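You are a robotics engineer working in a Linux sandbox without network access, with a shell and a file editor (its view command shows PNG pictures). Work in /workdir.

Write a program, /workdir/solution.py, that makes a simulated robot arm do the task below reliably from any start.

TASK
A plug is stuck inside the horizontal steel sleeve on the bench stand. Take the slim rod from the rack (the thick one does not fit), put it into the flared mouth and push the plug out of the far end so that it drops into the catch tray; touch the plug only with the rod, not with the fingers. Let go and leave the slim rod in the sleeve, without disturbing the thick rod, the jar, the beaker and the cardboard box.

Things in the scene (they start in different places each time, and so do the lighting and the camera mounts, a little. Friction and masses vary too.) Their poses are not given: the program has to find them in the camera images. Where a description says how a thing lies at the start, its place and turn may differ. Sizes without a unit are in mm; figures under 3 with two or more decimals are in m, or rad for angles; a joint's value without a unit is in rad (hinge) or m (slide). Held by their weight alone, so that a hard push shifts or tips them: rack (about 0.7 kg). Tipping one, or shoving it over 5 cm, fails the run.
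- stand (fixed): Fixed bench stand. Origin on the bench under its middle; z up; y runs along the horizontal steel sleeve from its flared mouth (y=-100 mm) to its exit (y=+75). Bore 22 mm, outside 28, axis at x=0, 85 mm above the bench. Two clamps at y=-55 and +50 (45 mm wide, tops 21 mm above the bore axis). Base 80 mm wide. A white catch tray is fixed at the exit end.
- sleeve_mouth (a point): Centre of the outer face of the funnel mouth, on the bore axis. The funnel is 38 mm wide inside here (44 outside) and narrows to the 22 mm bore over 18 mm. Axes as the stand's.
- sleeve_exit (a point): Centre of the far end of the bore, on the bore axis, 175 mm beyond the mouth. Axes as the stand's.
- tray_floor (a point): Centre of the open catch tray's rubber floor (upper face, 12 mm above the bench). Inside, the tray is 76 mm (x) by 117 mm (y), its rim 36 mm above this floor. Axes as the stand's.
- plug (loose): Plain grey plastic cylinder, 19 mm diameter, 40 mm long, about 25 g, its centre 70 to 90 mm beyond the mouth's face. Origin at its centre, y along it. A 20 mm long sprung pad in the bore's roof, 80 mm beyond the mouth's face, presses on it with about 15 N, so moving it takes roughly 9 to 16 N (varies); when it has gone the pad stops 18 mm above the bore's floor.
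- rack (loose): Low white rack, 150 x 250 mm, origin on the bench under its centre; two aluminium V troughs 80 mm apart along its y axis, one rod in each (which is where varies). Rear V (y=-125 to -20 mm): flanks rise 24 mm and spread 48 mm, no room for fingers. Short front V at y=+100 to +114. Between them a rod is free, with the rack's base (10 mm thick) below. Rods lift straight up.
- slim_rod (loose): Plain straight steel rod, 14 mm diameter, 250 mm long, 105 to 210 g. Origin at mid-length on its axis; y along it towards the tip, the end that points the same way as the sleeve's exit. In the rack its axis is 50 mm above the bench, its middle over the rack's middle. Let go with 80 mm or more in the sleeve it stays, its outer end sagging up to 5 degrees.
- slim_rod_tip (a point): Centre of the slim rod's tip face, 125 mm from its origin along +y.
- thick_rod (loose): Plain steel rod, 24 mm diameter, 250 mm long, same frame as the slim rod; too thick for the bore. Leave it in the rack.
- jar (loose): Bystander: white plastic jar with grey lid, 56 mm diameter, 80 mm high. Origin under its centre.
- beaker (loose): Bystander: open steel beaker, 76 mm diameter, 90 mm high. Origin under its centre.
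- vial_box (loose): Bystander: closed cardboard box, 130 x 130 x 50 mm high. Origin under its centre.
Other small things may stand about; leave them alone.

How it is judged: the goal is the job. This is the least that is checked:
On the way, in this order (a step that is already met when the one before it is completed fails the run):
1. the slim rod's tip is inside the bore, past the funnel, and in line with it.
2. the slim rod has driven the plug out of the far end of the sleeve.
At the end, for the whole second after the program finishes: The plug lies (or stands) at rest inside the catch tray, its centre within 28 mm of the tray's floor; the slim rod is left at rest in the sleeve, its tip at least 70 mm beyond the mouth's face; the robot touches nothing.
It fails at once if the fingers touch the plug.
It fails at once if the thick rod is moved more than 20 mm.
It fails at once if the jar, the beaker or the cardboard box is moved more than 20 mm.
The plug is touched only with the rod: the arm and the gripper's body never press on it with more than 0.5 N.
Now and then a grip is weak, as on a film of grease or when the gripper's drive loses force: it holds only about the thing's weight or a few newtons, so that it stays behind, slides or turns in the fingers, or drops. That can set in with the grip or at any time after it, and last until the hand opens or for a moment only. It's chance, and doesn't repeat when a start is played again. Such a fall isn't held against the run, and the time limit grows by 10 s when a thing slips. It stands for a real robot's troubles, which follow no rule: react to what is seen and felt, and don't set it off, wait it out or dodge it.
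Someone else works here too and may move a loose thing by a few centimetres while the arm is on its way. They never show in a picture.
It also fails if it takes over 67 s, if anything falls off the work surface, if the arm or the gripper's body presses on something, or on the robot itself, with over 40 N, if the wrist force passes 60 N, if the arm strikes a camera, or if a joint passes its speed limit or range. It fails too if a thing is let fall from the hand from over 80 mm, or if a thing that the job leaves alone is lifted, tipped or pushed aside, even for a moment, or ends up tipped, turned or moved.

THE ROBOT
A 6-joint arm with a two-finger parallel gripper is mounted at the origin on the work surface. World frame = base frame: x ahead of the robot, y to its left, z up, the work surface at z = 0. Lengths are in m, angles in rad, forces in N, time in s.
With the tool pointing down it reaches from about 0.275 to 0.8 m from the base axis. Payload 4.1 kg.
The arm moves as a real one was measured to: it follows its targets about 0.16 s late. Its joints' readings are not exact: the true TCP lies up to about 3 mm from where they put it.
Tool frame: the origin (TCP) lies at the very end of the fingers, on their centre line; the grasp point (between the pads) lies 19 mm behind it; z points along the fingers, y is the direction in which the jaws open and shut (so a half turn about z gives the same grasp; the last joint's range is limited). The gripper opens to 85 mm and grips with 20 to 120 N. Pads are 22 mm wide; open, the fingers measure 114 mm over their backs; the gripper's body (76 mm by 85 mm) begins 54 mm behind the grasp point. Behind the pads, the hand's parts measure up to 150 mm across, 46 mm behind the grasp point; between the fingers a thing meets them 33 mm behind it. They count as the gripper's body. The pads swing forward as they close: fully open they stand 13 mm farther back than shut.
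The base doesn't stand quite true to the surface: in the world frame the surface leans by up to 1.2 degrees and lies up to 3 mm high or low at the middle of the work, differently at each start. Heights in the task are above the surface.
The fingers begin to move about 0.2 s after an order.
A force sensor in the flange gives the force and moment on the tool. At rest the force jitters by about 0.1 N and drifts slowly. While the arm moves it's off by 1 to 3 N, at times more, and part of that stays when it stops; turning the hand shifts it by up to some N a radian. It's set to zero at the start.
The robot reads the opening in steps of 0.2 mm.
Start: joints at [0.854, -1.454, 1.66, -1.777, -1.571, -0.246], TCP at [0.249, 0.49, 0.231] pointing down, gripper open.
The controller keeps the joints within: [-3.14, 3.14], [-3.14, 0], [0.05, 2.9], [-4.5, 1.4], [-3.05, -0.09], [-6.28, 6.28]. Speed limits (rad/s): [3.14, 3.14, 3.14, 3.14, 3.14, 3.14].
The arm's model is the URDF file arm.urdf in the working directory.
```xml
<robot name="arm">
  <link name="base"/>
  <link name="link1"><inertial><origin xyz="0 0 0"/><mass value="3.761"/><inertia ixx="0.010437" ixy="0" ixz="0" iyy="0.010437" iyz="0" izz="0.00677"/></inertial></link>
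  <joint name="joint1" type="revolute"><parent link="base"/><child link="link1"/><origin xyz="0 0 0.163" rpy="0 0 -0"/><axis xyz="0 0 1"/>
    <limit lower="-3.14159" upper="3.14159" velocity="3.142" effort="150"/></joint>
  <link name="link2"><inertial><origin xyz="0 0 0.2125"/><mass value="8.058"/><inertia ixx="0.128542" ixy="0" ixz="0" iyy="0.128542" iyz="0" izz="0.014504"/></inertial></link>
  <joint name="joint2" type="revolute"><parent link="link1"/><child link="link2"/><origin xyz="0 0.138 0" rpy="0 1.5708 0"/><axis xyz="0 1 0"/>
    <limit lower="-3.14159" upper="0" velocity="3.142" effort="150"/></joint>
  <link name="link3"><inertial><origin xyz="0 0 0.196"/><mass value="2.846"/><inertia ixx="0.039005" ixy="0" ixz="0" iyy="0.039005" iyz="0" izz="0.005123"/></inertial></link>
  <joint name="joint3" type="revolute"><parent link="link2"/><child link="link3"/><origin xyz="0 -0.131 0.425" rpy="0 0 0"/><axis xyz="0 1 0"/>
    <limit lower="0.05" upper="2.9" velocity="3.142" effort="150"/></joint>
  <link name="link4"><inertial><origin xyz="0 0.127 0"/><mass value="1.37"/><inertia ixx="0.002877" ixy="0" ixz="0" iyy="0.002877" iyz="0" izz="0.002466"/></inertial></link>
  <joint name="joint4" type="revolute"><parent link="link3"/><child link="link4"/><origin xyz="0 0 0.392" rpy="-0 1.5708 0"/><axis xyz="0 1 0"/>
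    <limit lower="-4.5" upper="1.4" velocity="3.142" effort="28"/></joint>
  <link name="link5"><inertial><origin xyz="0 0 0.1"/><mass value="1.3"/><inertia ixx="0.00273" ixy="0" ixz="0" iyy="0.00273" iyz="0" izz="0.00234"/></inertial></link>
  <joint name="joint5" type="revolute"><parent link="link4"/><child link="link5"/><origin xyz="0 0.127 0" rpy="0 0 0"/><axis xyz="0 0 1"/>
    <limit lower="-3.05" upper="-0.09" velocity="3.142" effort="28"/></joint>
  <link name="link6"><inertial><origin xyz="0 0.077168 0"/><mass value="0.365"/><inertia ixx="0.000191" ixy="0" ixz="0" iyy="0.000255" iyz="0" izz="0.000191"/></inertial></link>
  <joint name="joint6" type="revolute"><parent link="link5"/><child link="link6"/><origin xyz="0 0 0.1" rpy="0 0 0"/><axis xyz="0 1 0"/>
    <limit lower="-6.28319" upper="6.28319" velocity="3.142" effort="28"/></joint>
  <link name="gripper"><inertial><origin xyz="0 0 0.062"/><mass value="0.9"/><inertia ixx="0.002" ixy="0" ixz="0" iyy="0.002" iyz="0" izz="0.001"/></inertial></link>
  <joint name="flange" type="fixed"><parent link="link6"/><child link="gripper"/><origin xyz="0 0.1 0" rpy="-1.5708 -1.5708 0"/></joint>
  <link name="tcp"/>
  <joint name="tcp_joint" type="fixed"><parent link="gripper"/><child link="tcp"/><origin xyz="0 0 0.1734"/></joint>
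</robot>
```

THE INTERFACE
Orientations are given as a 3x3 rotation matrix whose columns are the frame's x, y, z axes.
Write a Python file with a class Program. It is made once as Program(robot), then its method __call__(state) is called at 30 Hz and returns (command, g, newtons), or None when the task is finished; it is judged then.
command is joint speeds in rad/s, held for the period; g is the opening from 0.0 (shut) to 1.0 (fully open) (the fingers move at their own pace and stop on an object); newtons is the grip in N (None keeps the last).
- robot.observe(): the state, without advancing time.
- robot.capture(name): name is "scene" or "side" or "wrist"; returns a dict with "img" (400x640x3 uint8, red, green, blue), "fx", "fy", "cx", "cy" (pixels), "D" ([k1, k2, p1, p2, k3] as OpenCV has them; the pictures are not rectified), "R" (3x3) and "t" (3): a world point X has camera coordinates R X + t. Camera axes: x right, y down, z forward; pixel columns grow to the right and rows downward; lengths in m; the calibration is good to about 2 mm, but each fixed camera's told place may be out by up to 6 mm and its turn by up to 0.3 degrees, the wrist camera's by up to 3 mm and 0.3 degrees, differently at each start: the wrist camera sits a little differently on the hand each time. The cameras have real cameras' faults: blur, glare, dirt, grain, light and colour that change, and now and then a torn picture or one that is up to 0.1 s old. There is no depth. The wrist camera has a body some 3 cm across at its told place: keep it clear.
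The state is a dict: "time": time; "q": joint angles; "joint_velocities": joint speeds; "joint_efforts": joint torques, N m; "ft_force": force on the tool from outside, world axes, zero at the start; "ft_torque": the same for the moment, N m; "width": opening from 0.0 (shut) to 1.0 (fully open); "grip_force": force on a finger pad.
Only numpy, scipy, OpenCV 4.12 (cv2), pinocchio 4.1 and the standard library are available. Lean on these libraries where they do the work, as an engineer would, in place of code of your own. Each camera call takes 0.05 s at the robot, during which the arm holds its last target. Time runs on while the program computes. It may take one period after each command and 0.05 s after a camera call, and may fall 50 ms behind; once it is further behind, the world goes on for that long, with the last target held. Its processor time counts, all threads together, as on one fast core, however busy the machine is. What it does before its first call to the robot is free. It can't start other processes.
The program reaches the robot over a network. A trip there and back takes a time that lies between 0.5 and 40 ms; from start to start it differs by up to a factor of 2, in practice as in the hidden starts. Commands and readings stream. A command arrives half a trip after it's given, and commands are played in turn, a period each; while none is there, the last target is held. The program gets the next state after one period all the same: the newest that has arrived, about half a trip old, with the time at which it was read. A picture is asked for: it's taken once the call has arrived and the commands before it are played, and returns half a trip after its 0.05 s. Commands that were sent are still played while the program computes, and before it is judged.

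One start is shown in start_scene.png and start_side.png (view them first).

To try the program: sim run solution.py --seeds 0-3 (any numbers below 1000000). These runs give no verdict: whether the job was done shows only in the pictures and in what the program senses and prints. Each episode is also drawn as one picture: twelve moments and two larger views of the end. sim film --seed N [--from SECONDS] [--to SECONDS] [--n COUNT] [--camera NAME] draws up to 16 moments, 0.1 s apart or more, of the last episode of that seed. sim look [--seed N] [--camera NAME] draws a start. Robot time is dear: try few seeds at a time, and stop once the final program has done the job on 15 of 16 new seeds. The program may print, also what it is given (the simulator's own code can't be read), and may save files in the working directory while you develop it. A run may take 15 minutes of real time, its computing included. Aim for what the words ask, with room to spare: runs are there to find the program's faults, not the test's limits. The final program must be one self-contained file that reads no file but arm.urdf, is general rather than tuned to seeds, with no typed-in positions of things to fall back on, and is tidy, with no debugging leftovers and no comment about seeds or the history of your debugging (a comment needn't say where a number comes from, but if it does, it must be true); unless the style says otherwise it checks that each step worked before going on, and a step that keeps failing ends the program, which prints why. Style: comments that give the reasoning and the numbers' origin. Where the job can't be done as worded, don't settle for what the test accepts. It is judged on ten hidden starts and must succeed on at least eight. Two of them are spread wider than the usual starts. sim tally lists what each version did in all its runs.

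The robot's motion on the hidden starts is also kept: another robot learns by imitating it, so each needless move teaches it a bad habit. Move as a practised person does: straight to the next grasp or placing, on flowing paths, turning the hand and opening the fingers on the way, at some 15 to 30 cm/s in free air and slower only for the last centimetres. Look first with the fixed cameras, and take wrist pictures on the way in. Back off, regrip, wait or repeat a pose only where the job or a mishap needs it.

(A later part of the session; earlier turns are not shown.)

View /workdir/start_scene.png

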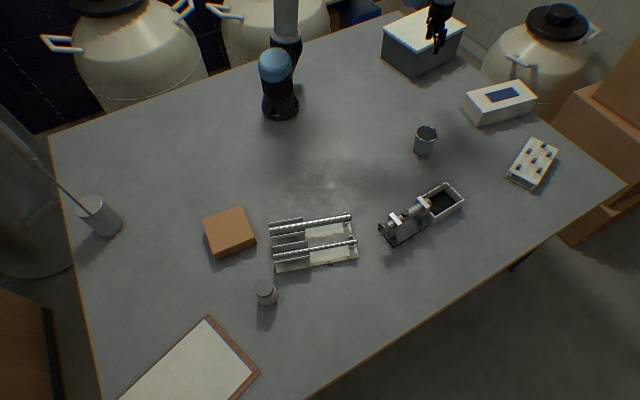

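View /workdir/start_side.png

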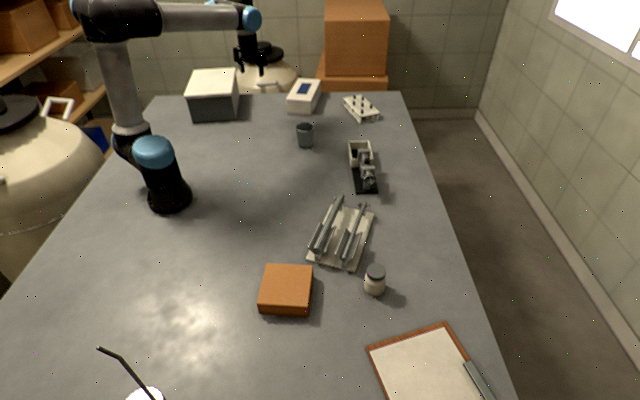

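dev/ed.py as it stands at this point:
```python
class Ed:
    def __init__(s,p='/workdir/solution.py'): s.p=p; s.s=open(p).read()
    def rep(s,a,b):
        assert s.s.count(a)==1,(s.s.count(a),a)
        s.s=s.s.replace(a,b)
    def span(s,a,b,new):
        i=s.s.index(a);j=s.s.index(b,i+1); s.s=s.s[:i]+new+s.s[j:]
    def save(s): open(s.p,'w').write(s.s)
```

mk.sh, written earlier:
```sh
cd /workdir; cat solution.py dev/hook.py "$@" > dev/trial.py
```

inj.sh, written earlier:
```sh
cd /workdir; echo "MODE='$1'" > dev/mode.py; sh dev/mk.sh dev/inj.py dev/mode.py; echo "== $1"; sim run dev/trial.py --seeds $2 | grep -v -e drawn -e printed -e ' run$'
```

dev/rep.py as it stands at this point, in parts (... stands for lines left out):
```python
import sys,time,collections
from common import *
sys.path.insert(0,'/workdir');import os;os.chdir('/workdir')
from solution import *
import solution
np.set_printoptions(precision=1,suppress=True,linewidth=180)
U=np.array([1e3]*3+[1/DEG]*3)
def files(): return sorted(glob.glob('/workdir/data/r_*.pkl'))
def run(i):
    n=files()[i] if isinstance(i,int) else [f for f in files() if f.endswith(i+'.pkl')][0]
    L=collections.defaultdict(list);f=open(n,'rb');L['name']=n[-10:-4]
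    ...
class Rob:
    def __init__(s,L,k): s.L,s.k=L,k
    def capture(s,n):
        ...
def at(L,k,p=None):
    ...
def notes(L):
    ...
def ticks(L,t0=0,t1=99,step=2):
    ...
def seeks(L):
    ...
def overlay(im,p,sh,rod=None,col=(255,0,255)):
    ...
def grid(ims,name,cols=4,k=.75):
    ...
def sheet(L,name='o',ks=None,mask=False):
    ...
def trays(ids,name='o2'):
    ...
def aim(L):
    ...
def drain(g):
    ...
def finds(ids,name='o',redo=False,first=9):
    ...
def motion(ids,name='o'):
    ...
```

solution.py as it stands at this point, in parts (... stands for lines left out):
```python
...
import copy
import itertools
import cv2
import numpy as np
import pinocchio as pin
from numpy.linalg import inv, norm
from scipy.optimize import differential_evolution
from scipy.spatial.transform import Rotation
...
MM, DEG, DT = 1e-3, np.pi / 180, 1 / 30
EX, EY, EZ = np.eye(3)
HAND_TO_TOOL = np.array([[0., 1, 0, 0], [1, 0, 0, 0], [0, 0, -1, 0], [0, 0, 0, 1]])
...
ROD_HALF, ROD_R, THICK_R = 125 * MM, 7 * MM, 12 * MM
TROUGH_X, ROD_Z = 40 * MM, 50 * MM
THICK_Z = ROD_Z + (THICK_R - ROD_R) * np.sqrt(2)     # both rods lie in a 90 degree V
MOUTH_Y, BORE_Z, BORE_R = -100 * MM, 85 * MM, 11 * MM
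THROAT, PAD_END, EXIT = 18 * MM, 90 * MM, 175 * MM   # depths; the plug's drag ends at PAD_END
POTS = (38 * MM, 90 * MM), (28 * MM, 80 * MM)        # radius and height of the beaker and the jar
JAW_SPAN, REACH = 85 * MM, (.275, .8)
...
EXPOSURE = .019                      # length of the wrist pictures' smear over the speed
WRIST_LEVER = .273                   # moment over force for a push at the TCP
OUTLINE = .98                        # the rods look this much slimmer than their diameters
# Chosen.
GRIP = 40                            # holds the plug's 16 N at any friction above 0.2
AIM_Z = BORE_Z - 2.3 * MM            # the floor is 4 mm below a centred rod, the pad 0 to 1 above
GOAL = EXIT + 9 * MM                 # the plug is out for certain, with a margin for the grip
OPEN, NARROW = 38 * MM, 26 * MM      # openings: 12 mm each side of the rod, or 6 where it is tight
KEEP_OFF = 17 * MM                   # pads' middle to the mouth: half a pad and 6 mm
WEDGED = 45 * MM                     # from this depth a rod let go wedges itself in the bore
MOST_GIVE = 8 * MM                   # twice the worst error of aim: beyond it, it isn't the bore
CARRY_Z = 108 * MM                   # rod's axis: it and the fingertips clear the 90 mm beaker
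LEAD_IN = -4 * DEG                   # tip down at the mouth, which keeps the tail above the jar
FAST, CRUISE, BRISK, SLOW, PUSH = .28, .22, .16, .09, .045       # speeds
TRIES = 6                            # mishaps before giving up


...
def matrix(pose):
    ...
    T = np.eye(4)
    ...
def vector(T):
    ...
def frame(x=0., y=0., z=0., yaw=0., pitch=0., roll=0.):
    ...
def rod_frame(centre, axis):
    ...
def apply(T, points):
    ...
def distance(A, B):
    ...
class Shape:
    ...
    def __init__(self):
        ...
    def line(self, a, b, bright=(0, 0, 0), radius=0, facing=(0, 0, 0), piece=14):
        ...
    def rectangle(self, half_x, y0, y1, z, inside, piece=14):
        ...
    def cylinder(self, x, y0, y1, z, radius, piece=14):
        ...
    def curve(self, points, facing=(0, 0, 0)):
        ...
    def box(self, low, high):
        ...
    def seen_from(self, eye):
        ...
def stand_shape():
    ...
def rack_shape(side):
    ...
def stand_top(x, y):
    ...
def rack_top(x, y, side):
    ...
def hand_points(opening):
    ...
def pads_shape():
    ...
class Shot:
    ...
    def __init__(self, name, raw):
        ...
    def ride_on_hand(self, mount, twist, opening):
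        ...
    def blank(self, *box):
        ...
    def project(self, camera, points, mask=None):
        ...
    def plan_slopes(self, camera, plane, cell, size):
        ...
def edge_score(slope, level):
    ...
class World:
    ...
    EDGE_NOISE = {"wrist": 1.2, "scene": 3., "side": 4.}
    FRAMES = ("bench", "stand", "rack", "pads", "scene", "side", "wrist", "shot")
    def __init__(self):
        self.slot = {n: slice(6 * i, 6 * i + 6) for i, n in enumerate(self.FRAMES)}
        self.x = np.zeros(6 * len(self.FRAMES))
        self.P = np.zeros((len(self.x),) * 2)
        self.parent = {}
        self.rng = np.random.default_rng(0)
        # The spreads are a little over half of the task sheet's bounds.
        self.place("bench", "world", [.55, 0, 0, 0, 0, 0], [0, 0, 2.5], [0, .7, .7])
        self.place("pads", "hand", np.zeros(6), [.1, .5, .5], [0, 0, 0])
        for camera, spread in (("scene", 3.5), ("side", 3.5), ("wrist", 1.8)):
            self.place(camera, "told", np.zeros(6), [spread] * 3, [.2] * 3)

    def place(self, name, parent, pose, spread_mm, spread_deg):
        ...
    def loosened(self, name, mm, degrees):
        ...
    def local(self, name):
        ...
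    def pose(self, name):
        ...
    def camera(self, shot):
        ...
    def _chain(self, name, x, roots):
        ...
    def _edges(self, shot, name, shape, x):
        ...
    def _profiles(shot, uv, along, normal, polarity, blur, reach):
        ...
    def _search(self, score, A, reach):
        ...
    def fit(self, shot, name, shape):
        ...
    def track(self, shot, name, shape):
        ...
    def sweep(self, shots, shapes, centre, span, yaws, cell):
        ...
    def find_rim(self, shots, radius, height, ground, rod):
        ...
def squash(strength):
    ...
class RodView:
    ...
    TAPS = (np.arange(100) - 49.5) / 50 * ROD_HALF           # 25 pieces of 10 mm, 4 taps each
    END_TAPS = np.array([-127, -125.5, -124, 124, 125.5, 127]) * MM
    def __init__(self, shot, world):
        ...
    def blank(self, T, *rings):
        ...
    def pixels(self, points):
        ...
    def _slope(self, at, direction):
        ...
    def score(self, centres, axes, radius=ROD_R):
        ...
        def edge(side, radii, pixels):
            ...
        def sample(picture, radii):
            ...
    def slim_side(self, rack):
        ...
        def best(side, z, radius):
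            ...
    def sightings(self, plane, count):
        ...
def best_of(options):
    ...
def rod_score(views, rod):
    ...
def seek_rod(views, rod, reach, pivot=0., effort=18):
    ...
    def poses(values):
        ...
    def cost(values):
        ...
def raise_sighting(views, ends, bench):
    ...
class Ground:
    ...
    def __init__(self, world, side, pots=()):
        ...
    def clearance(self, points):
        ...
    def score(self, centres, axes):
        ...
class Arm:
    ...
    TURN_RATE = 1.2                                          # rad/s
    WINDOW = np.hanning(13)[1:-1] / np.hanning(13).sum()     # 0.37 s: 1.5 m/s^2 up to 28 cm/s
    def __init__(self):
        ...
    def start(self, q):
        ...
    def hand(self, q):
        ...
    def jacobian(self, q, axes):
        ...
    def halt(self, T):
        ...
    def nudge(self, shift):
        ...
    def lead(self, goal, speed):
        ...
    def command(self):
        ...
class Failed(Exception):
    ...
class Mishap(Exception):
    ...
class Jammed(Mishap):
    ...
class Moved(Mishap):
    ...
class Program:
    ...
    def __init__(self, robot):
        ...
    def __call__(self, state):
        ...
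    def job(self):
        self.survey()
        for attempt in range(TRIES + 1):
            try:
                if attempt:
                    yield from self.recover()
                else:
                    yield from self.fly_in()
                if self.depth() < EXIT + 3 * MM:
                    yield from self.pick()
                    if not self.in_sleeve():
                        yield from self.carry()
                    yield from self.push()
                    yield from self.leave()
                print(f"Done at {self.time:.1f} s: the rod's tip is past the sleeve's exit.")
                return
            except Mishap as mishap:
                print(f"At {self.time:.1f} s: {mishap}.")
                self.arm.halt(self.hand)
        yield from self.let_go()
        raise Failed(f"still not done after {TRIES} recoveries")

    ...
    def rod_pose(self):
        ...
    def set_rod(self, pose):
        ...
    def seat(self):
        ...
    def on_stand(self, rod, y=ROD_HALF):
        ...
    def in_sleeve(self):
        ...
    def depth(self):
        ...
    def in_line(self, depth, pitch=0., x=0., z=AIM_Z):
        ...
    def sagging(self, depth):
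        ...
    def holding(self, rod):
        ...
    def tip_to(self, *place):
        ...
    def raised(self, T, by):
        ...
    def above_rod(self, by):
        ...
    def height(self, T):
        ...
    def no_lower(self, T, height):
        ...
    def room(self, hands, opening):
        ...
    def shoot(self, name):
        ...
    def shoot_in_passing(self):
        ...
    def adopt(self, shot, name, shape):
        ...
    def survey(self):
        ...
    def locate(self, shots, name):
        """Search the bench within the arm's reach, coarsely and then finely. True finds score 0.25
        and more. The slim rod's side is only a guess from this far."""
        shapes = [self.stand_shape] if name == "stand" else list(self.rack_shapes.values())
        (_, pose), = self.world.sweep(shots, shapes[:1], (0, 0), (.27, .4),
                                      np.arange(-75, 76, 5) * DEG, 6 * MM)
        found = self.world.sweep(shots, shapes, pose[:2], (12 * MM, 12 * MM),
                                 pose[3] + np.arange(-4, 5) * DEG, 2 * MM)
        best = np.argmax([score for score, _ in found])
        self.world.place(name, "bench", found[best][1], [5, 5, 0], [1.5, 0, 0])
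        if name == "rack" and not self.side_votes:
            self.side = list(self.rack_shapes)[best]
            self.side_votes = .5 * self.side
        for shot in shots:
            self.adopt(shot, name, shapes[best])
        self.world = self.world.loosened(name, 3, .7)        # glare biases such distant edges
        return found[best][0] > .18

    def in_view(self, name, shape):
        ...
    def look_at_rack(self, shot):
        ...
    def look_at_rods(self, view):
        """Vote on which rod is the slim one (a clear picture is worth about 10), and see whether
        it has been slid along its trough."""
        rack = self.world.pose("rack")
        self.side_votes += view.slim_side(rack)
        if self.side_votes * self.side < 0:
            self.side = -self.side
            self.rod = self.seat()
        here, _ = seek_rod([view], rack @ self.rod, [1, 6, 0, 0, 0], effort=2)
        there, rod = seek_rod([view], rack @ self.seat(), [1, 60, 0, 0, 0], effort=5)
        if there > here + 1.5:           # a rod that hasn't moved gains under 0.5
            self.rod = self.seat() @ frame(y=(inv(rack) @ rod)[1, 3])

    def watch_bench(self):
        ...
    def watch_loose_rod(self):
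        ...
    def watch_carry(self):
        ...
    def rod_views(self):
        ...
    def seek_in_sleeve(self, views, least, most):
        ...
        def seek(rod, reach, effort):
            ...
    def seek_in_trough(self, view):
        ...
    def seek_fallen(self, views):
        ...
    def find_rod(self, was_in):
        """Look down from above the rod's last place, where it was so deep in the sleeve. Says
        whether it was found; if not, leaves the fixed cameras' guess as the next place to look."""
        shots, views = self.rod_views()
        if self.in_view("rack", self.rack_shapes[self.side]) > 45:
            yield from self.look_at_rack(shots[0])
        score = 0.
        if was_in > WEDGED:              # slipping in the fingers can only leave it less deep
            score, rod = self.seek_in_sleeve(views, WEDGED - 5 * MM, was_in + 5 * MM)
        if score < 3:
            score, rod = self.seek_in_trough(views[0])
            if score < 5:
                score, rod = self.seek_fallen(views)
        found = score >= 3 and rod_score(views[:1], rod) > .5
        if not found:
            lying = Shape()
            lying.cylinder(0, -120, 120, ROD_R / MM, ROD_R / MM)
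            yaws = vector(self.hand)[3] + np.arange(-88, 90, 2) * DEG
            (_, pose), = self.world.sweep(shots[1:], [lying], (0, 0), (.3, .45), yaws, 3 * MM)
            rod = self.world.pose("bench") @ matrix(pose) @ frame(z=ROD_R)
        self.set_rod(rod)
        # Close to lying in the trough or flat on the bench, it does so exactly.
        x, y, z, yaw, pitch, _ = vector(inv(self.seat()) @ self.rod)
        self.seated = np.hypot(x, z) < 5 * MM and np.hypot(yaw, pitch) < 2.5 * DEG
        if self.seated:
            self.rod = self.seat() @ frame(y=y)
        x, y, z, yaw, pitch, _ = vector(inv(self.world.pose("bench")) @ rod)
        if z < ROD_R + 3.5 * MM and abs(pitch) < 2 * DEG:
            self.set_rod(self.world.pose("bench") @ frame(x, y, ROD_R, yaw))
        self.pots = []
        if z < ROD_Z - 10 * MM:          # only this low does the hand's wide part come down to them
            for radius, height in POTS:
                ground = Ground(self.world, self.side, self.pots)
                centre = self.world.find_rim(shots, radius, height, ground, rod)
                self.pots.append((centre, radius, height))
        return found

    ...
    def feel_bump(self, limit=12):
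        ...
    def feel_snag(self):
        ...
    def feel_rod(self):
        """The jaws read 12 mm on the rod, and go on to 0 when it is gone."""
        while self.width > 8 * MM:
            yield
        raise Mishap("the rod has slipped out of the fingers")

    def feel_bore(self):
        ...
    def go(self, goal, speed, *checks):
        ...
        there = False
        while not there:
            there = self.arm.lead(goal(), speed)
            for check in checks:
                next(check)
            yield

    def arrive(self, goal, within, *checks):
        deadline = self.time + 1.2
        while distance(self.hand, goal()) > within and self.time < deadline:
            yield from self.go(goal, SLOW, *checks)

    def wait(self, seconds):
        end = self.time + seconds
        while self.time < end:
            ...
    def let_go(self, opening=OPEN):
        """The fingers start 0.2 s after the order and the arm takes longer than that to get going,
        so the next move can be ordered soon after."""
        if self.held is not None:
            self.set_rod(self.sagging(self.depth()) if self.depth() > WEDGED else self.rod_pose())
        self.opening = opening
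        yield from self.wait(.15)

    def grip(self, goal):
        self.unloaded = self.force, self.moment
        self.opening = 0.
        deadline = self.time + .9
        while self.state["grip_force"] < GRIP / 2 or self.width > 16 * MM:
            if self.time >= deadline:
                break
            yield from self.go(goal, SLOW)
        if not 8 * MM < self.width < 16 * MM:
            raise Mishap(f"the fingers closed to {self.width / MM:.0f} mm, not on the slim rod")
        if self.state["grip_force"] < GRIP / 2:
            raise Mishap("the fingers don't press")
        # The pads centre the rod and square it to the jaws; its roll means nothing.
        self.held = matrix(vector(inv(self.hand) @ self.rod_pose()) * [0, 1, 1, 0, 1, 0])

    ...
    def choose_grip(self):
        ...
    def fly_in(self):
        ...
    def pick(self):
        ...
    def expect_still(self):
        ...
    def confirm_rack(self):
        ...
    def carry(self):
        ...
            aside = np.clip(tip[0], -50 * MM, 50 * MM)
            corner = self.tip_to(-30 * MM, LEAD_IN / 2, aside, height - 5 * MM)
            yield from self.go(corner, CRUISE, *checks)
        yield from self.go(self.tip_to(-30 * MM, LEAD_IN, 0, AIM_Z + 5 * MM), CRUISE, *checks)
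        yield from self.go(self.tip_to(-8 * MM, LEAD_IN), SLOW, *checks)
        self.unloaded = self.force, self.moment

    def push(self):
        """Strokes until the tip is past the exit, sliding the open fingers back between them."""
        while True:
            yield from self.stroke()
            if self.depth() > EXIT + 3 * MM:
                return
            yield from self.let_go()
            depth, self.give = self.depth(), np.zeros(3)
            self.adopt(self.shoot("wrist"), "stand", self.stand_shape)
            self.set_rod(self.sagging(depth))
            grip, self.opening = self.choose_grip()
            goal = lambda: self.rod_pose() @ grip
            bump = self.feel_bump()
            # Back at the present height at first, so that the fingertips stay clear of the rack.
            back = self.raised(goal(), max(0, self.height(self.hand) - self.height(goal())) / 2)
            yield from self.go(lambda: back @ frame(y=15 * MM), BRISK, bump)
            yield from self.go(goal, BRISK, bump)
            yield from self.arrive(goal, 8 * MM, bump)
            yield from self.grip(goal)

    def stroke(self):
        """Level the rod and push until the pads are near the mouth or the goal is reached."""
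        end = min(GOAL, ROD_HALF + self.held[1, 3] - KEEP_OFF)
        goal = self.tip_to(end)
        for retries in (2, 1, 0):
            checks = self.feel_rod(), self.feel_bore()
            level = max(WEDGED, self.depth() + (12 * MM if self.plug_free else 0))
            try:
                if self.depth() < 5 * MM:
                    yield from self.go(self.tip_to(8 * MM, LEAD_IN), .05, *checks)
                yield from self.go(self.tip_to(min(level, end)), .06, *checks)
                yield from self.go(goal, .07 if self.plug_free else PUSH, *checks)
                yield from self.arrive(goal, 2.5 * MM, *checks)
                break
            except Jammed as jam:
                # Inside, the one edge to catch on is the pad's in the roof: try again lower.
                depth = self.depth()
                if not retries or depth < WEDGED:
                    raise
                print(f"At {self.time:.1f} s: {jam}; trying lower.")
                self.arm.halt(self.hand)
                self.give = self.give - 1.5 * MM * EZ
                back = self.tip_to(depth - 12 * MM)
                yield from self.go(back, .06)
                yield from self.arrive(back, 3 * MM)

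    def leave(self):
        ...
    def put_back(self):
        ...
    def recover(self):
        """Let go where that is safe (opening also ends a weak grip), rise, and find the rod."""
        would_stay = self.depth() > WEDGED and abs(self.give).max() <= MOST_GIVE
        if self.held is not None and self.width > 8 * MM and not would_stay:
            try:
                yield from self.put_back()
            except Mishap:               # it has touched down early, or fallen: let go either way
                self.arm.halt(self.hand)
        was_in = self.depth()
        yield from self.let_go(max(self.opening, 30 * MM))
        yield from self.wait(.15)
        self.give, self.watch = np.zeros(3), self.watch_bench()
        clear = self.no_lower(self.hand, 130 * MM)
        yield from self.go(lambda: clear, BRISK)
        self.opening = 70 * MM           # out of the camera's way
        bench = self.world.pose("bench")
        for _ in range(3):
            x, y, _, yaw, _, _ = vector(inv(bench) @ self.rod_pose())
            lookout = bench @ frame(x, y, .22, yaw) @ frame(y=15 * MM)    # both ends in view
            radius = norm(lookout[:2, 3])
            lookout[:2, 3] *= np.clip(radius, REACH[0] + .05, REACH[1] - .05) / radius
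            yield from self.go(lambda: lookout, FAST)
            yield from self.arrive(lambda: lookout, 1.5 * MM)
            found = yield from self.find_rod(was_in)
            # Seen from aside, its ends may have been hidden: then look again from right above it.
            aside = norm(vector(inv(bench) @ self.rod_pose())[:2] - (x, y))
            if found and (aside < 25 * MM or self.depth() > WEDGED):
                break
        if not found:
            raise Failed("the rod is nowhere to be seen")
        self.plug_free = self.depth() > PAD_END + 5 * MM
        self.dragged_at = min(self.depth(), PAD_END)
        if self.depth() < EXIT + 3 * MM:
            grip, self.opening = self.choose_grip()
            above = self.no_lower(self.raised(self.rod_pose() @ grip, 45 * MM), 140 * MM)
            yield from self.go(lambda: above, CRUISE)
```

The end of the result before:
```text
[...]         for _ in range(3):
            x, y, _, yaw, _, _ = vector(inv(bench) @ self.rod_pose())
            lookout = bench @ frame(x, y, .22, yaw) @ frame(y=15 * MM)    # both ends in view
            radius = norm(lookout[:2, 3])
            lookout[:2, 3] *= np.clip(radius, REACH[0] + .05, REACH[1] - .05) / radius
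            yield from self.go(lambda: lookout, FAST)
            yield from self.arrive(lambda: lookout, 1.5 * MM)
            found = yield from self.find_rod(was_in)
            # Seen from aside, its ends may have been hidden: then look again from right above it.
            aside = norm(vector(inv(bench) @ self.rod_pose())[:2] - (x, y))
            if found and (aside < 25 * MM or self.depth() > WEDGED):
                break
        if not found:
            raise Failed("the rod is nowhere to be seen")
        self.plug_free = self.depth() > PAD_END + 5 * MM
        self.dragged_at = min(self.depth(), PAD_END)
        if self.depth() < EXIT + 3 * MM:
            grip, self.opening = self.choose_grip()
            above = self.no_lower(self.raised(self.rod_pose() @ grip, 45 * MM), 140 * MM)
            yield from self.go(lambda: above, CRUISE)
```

```bash
cd /workdir/dev; cat > e.py <<'E'
from ed import *
e=Ed()
e.span('''    def push(self):''','''    def stroke(self):''','''    def push(self):
        """Two strokes, or three where the rack is in the way of a grip far enough back."""
        for count in range(4):
            if count:
                yield from self.regrip()
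            yield from self.stroke()
            if self.depth() > EXIT + 3 * MM:
                return
        raise Mishap("the strokes make too little way")

    def regrip(self):
        """Let the rod sag in the sleeve, and slide the open fingers back along it."""
        yield from self.let_go()
        depth, self.give = self.depth(), np.zeros(3)
        self.adopt(self.shoot("wrist"), "stand", self.stand_shape)
        self.set_rod(self.sagging(depth))
        grip, self.opening = self.choose_grip()
        goal = lambda: self.rod_pose() @ grip
        bump = self.feel_bump()
        # Only halfway down until nearly there, so that the fingertips stay clear of the rack.
        back = self.no_lower(goal(), (self.height(self.hand) + self.height(goal())) / 2)
        yield from self.go(lambda: back @ frame(y=15 * MM), BRISK, bump)
        yield from self.go(goal, BRISK, bump)
        yield from self.arrive(goal, 8 * MM, bump)
        yield from self.grip(goal)

''')
e.rep('''        yield from self.let_go()
        raise Failed(f"still''','''        raise Failed(f"still''')
e.rep("# twice the worst error of aim: beyond it, it isn't the bore","# twice the bore's play: what pushes farther isn't the bore")
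e.rep("# a rod that hasn't moved gains under 0.5","# a rod that hasn't moved seldom gains 0.5")
e.rep("The jaws read 12 mm on the rod","The jaws read 12.5 mm on the rod")
e.rep('''        # The spreads are a little over half of the task sheet's bounds.
''','''        # The spreads are a little over half of the task sheet's bounds. The bench frame's origin
        # is straight ahead, about the middle of the arm's reach.
''')
e.rep('''        """Look down from above the rod's last place, where it was so deep in the sleeve. Says
        whether it was found; if not, leaves the fixed cameras' guess as the next place to look."""''',
'''        """Look down from above the rod's last place (was_in: its depth then). Says whether it was
        found; if not, leaves the fixed cameras' guess as the next place to look. Scores of 3 and
        more take about a third of the rod's outline in plain sight."""''')
e.rep(''' Scores of 3 and
        more take about a third of the rod's outline in plain sight."""''',''' True finds score
        from about 4 up."""''')
e.rep('''        self.set_rod(rod)
        # Close to lying in the trough or flat on the bench, it does so exactly.
''','''        self.settle(rod, shots)
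        return found

    def settle(self, rod, shots):
        """Adopt a found pose. A rod that nearly lies in the trough or flat on the bench does so
        exactly."""
        self.set_rod(rod)
''')
e.rep('''                self.pots.append((centre, radius, height))
        return found
''','''                self.pots.append((centre, radius, height))
''')
e.rep("        if z < ROD_Z - 10 * MM:          # only this low does the hand's wide part come down to them\n","        if z < ROD_Z - 10 * MM:          # only this low does the hand's wide part reach the pots\n")
e.rep('''        """Let go where that is safe (opening also ends a weak grip), rise, and find the rod."""''','''        """Let go where that is safe, rise, and find the rod, to take a fresh grip on it."""''')
e.rep('''    def grip(self, goal):
''','''    def grip(self, goal):
        """Close the fingers while the hand settles on its goal, and check what they hold."""
''')
e.rep('''    def arrive(self, goal, within, *checks):
''','''    def arrive(self, goal, within, *checks):
        """Let the arm catch up with a goal. That takes 0.5 s or so; the deadline is a backstop."""
''')
e.save()
E
python3 e.py; cd ..; awk 'length>100{print FNR": "$0}' solution.py; python3 -c "import solution"; sh dev/inj.sh rim 44; sh dev/inj.sh behind 45;  sh dev/mk.sh dev/drop.py; sim run dev/trial.py --seeds 37,46 | grep -v drawn; sim tally | tail -4
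```

```text
== rim
seed 44: ran (25.1 s, 0.36 s of it while the program computed)
  peaks (forces smoothed over 0.04 s; joint_speed as a share of its limit): {'wrist_N': 18.89, 'joint_speed': 0.35}
    At 7.1 s: the rod jams.
    Done at 22.2 s: the rod's tip is past the sleeve's exit.
    620208 pick@3.7 carry@5.4 stroke@6.6 recover@7.1 put_back@7.1 find_rod@12.1 [True seated=True depth=0 [ 526. -127.   48.    7.   -1.]] pick@12.7 carry@14.3 stroke@15.5 stroke@19.7 leave@21.2
== behind
seed 45: ran (23.44 s, 0.6 s of it while the program computed)
  peaks (forces smoothed over 0.04 s; joint_speed as a share of its limit): {'wrist_N': 6.87, 'joint_speed': 0.29}
    At 6.3 s: the rod has turned in the fingers.
    Done at 20.4 s: the rod's tip is past the sleeve's exit.
    454589 pick@3.6 carry@5.4 recover@6.3 put_back@6.3 find_rod@7.8 [True seated=True depth=0 [ 437. -100.   50.  -21.   -0.]] find_rod@8.8 [True seated=True depth=0 [438. -98.  50. -21.  -0.]] pick@9.3 carry@10.9 stroke@12.3 stroke@16.4 stroke@18.5 leave@19.4
seed 37: ran (51.17 s, 2.83 s of it while the program computed)
  peaks (forces smoothed over 0.04 s; joint_speed as a share of its limit): {'wrist_N': 17.02, 'joint_speed': 0.28}
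  printed:
    drop at +1.79
    At 7.4 s: the rod has slipped out of the fingers.
    At 14.0 s: the plug didn't come free: the rod slides in the fingers.
    At 20.1 s: the fingers closed to 5 mm, not on the slim rod.
    At 26.8 s: the plug didn't come free: the rod slides in the fingers.
    At 36.6 s: the plug didn't come free: the rod slides in the fingers.
    At 45.0 s: the plug didn't come free: the rod slides in the fingers.
    Stopped at 49.5 s: the rod is nowhere to be seen.
    264856 pick@3.4 carry@5.0 stroke@6.0 recover@7.4 find_rod@9.0 [True seated=False depth=54 [604. -37.  49.   1.  17.]] pick@9.8 stroke@11.7 recover@14.0 find_rod@15.7 [False seated=False depth=0 [481. -75.   4. -17.  -1.]] find_rod@17.2 [True seated=False depth=79 [598. -15.  66.   0.   9.]] pick@18.2 recover@20.1 find_rod@21.9 [True seated=False depth=64 [601. -25.  49.  -1.  19.]] pick@22.7 stroke@24.7 recover@26.8 find_rod@28.5 [False seated=False depth=0 [478. -81.   4. -17.  -1.]] find_rod@30.0 [True seated=False depth=43 [600. -49.  49.   2.  15.]] find_rod@31.3 [True seated=False depth=49 [602. -40.  46.   0.  18.]] pick@32.1 stroke@34.1 recover@36.6 find_rod@38.3 [False seated=False depth=0 [490. -96.   4. -15.  -1.]] find_rod@39.9 [True seated=False depth=51 [600. -41.  53.   2.  13.]] pick@40.8 stroke@42.7 recover@45.0 find_rod@46.7 [False seated=False depth=0 [490. -96.   4. -15.  -1.]] find_rod@48.2 [False seated=False depth=0 [478. -84.   4. -17.  -1.]] find_rod@49.3 [False seated=False depth=0 [490. -96.   4. -15.  -1.]]
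seed 46: ran (14.11 s, 4.37 s of it while the program computed)
  peaks (forces smoothed over 0.04 s; joint_speed as a share of its limit): {'wrist_N': 3.39, 'joint_speed': 0.25}
  printed:
    drop at +0.54
    At 6.0 s: the rod has slipped out of the fingers.
    Stopped at 10.6 s: the rod lies where the fingers can't get at it.
    168701 pick@3.1 carry@4.8 recover@6.0 find_rod@7.4 [True seated=False depth=0 [ 500. -118.    5.   -9.   -0.]] find_rod@10.4 [True seated=False depth=0 [ 501. -120.    5.   -9.   -0.]]
2 run
version 17, dev/trial.py: 1 runs, on seeds 44; peak wrist force 19 N, highest fall 35 mm, largest shift of a thing to be left alone 0 mm
version 18, dev/trial.py: 1 runs, on seeds 45; peak wrist force 7 N, highest fall 26 mm, largest shift of a thing to be left alone 0 mm
version 19, dev/trial.py: 2 runs, on seeds 37,46; peak wrist force 17 N, highest fall 58 mm, largest shift of a thing to be left alone 2 mm
The program as it stands hasn't run.
```

```bash
cd /workdir/dev; python3 -c "
from rep import *
finds(['264856','168701'],first=10);L=run('264856');ticks(L,11,14.3,3)
for t,n,reach,s,s0,d,r in L['extra']:
  if 8.9<t<9.2 or 15.6<t<15.9: print('%.2f'%t,n,reach,'%.1f'%s,(vector(r)*U)[:5])
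seeks(run('454589'))" | cut -c1-150 | head -110
```

View /workdir/pics/o.png

```text
11.03 [0. 0.] [  -0.8 -234.6   30.3] [ 4.7 53.5 91.1] F [-0.1 -1.4 -0.1] M [-48   1  -5] w 38.0 g 0
11.13 [0. 0.] [  -0.7 -234.6   27.2] [ 4.7 53.5 91.1] F [ 0.2 -1.5  0.4] M [-47   0  -4] w 38.0 g 0
11.23 [0. 0.] [  -0.7 -234.6   24.5] [ 4.7 53.5 91.1] F [ 0.2 -1.   0.2] M [-47   0  -2] w 38.0 g 0
11.33 [0. 0.] [  -0.7 -234.6   22.2] [ 4.7 53.5 91.1] F [ 0.3 -1.  -0.1] M [-48   1  -2] w 38.0 g 0
11.43 [0. 0.] [  -0.8 -234.5   20.5] [ 4.7 53.5 91.1] F [-0.2 -2.   0.7] M [-49   0  -4] w 38.0 g 0
11.53 [0. 0.] [  -0.8 -234.6   19.7] [ 4.7 53.5 91.1] F [ 0.  -1.9  0.2] M [-47   0  -5] w 38.0 g 0
11.63 [0. 0.] [  -0.7 -234.6   19.5] [ 4.7 53.5 91.1] F [ 0.1 -1.8  0.2] M [-49   0  -4] w 24.8 g 0
11.73 [0. 0.] [  -0.8 -234.6   19.4] [ 4.7 53.5 91.1] F [-0.9 -1.9  1.1] M [-45  11   1] w 12.5 g 40
11.83 [0. 0.] [  -0.7 -234.6   19.4] [ 4.7 53.5 91.1] F [-0.9 -1.7  1.3] M [-44  11   1] w 12.5 g 40
11.93 [0. 0.] [  -0.8 -234.7   19.7] [ 4.6 53.5 91. ] F [-0.2 -1.2 -0.9] M [-55   6  -1] w 12.5 g 40
12.03 [0. 0.] [  -0.8 -235.2   21.2] [ 4.5 53.8 90.7] F [ 0.1 -1.6 -1.7] M [-58   3  -3] w 12.5 g 40
12.13 [0. 0.] [  -0.8 -236.1   24.8] [ 4.1 54.3 90.1] F [-0.2 -1.5 -1.2] M [-52   5  -4] w 12.5 g 40
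12.23 [0. 0.] [  -0.7 -237.3   29.9] [ 3.7 55.  89.5] F [ 0.2 -1.4 -2. ] M [-45   2  -3] w 12.5 g 40
12.33 [0. 0.] [  -0.6 -238.7   35.5] [ 3.2 55.5 88.7] F [-1.7 -2.7 -1.9] M [-39   3  -4] w 12.5 g 40
12.43 [0. 0.] [  -0.5 -240.1   41.2] [ 2.7 55.7 87.8] F [ 0.2 -2.3 -1.5] M [-32   3  -3] w 12.5 g 40
12.53 [0. 0.] [  -0.4 -241.6   47. ] [ 2.1 55.8 86.8] F [ 0.3 -1.1 -2.4] M [-26   2  -3] w 12.5 g 40
12.63 [0. 0.] [  -0.3 -243.1   52.8] [ 1.6 55.6 85.8] F [-1.3 -1.  -1.8] M [-19   3  -3] w 12.5 g 40
12.73 [0. 0.] [  -0.3 -244.4   58.6] [ 1.1 55.2 84.8] F [-0.5 -1.3 -3. ] M [-13   3  -3] w 12.5 g 40
12.83 [0. 0.] [  -0.2 -245.2   63.8] [ 0.6 55.1 83.9] F [-0.2 -0.9 -1.9] M [-7  0 -3] w 12.5 g 40
12.93 [0. 0.] [  -0.1 -244.2   67.4] [ 0.3 56.5 83.3] F [-0.5 -1.5 -2. ] M [-5  0 -4] w 12.5 g 40
13.03 [0. 0.] [  -0.  -241.4   69. ] [ 0.1 59.5 83. ] F [ 0.  -1.8 -1.4] M [-3  0 -3] w 12.5 g 40
13.13 [0. 0.] [  -0.  -237.5   69.6] [ 0.1 63.4 82.9] F [-0.3 -1.5 -1.4] M [-2  0 -5] w 12.5 g 40
13.23 [0. 0.] [  -0.  -233.1   69.8] [ 0.1 67.8 82.8] F [-0.1 -2.2 -1.5] M [ 0  0 -4] w 12.5 g 40
13.33 [0. 0.] [  -0.1 -228.7   69.8] [ 0.  72.2 82.8] F [-0.4 -2.6 -2. ] M [ 0  0 -5] w 12.5 g 40
13.43 [0. 0.] [  -0.1 -224.2   69.8] [ 0.  76.7 82.7] F [ 0.3 -2.  -1.6] M [-1  0 -4] w 12.5 g 40
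13.53 [0. 0.] [  -0.  -219.8   69.9] [ 0.1 81.1 82.8] F [ 1.6 -2.1  0.3] M [-5 -1 -4] w 12.5 g 40
13.63 [0. 0.] [   0.  -215.3   70.1] [ 0.1 85.6 82.8] F [ 0.1 -3.9  0.5] M [-10  -5  -6] w 12.5 g 40
13.73 [0. 0.] [   0.1 -211.    70.2] [ 0.2 90.  82.9] F [ 0.3 -3.1  1.2] M [-15  -3  -6] w 12.5 g 40
13.83 [0. 0.] [   0.2 -206.5   70.3] [ 0.3 94.5 83. ] F [ 0.2 -4.3  2. ] M [-13  -8  -9] w 12.5 g 40
13.93 [0. 0.] [   0.1 -201.8   70.3] [ 0.2 99.1 83. ] F [-0.3 -2.4  2.4] M [26  0 -5] w 12.5 g 40
14.03 [0. 0.] [   0.1 -197.3   70.4] [  0.  103.6  85.8] F [ 0.1 -2.5  1.4] M [27  1 -5] w 12.5 g 40
14.13 [0. 0.] [   0.2 -194.7   70.4] [  0.  103.6  85.8] F [-0.5 -0.8  1.6] M [63  2 -4] w 12.5 g 40
14.23 [0. 0.] [   0.2 -196.1   70.5] [  0.  103.6  85.8] F [-0.4 -1.2  1.5] M [53  1 -2] w 12.5 g 40
9.18 1 (1, 6, 0, 0, 0) -1.7 [604.2 -39.1  52.8   3.1  14.2]
9.18 1 (1, 60, 0, 0, 0) -3.2 [ 570.8 -131.4   47.1  -16.8   -1. ]
9.18 3 (3, 12, 0, 5, 6) 5.5 [603.8 -35.4  48.8   1.6  17.4]
9.18 3 (1, 6, 1, 1, 1) 6.5 [604.2 -36.9  48.9   1.3  16.5]
15.88 3 (3, 12, 0, 5, 6) 1.3 [602.7 -35.6  47.1   0.9  18.4]
15.88 3 (3, 12, 0, 5, 6) -1.1 [600.2 -16.3  66.3  -0.9   7.6]
15.88 3 (3, 12, 0, 5, 1.5) -2.4 [601.4   4.2  73.    0.9   2.4]
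15.88 3 (3, 12, 0, 5, 1.5) -1.8 [600.3  24.5  73.8   1.4   2.6]
15.88 3 (1, 6, 1, 1, 1) 3.1 [603.  -34.3  46.4   0.4  19. ]
3.24 1 (1, 6, 0, 0, 0) 2.3 (1.9) [ 0.1 -2.2  0.  -0.   0. ] [437.2 -97.4  50.6 -21.1  -0.2]
3.24 1 (1, 60, 0, 0, 0) 2.3 (1.9) [-0.2 -2.3  0.  -0.   0. ] [436.9 -97.4  50.6 -21.1  -0.2]
3.70 1 (1, 6, 0, 0, 0) 6.5 (5.8) [ 0.2 -1.6  0.   0.   0. ] [437.9 -97.5  50.1 -21.2  -0.1]
3.70 1 (1, 60, 0, 0, 0) 6.4 (5.8) [ 0.1 -3.5  0.   0.   0. ] [437.2 -99.2  50.1 -21.2  -0.1]
4.15 1 (1, 6, 0, 0, 0) 5.4 (4.2) [ 0.3 -4.1  0.  -0.   0. ] [ 437.2 -100.1   50.1  -21.2   -0.1]
4.15 1 (1, 60, 0, 0, 0) 5.5 (4.2) [ 0.2 -4.   0.  -0.   0. ] [437.2 -99.9  50.1 -21.2  -0.1]
4.63 1 (1, 6, 0, 0, 0) 6.0 (5.7) [ 0.1 -1.8  0.   0.   0. ] [437.8 -97.8  50.2 -21.2  -0.1]
4.63 1 (1, 60, 0, 0, 0) 6.0 (5.7) [ 0.  -1.7  0.   0.   0. ] [437.8 -97.6  50.2 -21.2  -0.1]
6.15 1 (0.6, 0, 5, 0, 6) -2.8 (-4.0) [-0.6  0.  -1.  -0.   3. ] [445.8 -96.5  98.5 -19.1   2.7]
6.15 1 (0.6, 0, 10, 0, 45) -1.2 (-4.0) [-0.3  0.   9.3 -0.  22.6] [446.1 -96.5 108.8 -19.2  22.3]
6.30 1 (0.6, 0, 5, 0, 6) -1.9 (-2.6) [ 0.5 -0.  -4.   0.  -5.8] [469.3 -98.2 102.6 -12.8  -6.5]
6.30 1 (0.6, 0, 10, 0, 45) -0.2 (-2.6) [ -0.2  -0.    2.6   0.  -29.3] [468.6 -98.  109.1 -12.7 -30. ]
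8.03 1 (1, 6, 0, 0, 0) -5.6 (-7.1) [ 0.8 -4.4  0.   0.   0. ] [ 497.6 -104.1  107.6   -5.3   -1.2]
8.03 1 (1, 60, 0, 0, 0) 6.9 (5.9) [ 0.2 -3.  -0.   0.   0. ] [437.6 -98.8  50.3 -21.2  -0.1]
8.03 1 (1, 30, 0, 0.3, 0) 4.9 (3.1) [ 0.1 23.4  0.  -0.1  0. ] [ 429.  -120.7   50.3  -21.3   -0.1]
8.03 1 (1, 30, 0, 0.3, 0) 7.0 (5.9) [ 0.1 -4.4  0.  -0.1  0. ] [ 437.  -100.1   50.3  -21.3   -0.1]
8.03 1 (1, 30, 0, 0.3, 0) 4.2 (2.8) [  0.3 -24.4  -0.    0.    0. ] [448.  -72.1  50.2 -21.2  -0.1]
8.97 1 (1, 6, 0, 0, 0) 5.6 (5.6) [-0.  0.  0.  0.  0.] [ 437.  -100.3   50.4  -21.2   -0.1]
8.97 1 (1, 60, 0, 0, 0) 5.6 (3.9) [-0.1 -5.1  0.   0.   0. ] [ 436.7 -100.9   50.4  -21.2   -0.1]
8.97 1 (1, 30, 0, 0.3, 0) 2.0 (-0.2) [ 0.9 25.2  0.   0.3  0. ] [ 430.4 -119.6   50.4  -20.9   -0.1]
8.97 1 (1, 30, 0, 0.3, 0) 6.5 (3.9) [ 0.8 -1.7  0.   0.3  0. ] [438.7 -98.   50.3 -20.9  -0.1]
8.97 1 (1, 30, 0, 0.3, 0) 3.0 (1.5) [ 0.3 25.2  0.  -0.3  0. ] [466.  -26.1  50.2 -21.4  -0.1]
9.53 1 (1, 6, 0, 0, 0) 7.3 (7.3) [ 0. -0. -0. -0.  0.] [437.9 -97.8  50.4 -21.2  -0.1]
9.53 1 (1, 60, 0, 0, 0) 7.3 (5.7) [-0.  -1.8  0.  -0.   0. ] [437.8 -97.9  50.4 -21.2  -0.1]
9.98 1 (1, 6, 0, 0, 0) 4.5 (3.9) [-0.1 -3.1  0.   0.   0. ] [ 436.5 -100.7   50.4  -21.2   -0.1]
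9.98 1 (1, 60, 0, 0, 0) 4.7 (3.6) [-0.  54.8  0.   0.   0. ] [458.1 -45.2  50.3 -21.2  -0.1]
11.65 1 (0.6, 0, 5, 0, 6) 4.5 (3.6) [-0.5  0.   5.  -0.  -1.5] [445.3 -97.7 104.  -19.8  -1.8]
11.65 1 (0.6, 0, 10, 0, 45) 4.6 (3.6) [-0.4  0.   7.   0.  -3.3] [445.4 -97.7 106.1 -19.8  -3.7]
20.43 3 (3, 12, 0, 5, 1.5) 5.3 (3.9) [-0.3  2.9 -0.9 -0.2 -1.3] [564.  117.6  79.1   5.1  -1.1]
20.43 3 (1, 6, 1, 1, 1) 5.8 (5.3) [ 1.1  1.   0.2 -0.4 -0.9] [565.  118.7  79.2   4.6  -2.1]
20.43 3 (3, 12, 0, 5, 1.5) 0.8 (-0.2) [ 0.2 10.6  0.8 -1.5 -1.5] [571.2  44.2  78.8   3.7   1.8]
20.43 3 (3, 12, 0, 5, 1.5) 1.9 (0.6) [ 0.7 10.2  0.1 -1.2 -0.6] [569.9  63.8  79.3   3.9   2.7]
20.43 3 (3, 12, 0, 5, 1.5) 2.8 (1.9) [ 2.1 10.9  0.2 -2.2  1.3] [569.5  84.5  80.5   2.9   4.6]
20.43 3 (1, 6, 1, 1, 1) 3.1 (2.8) [-0.5  5.4  0.9  0.7  0.8] [568.7  89.7  81.9   3.6   5.4]
```

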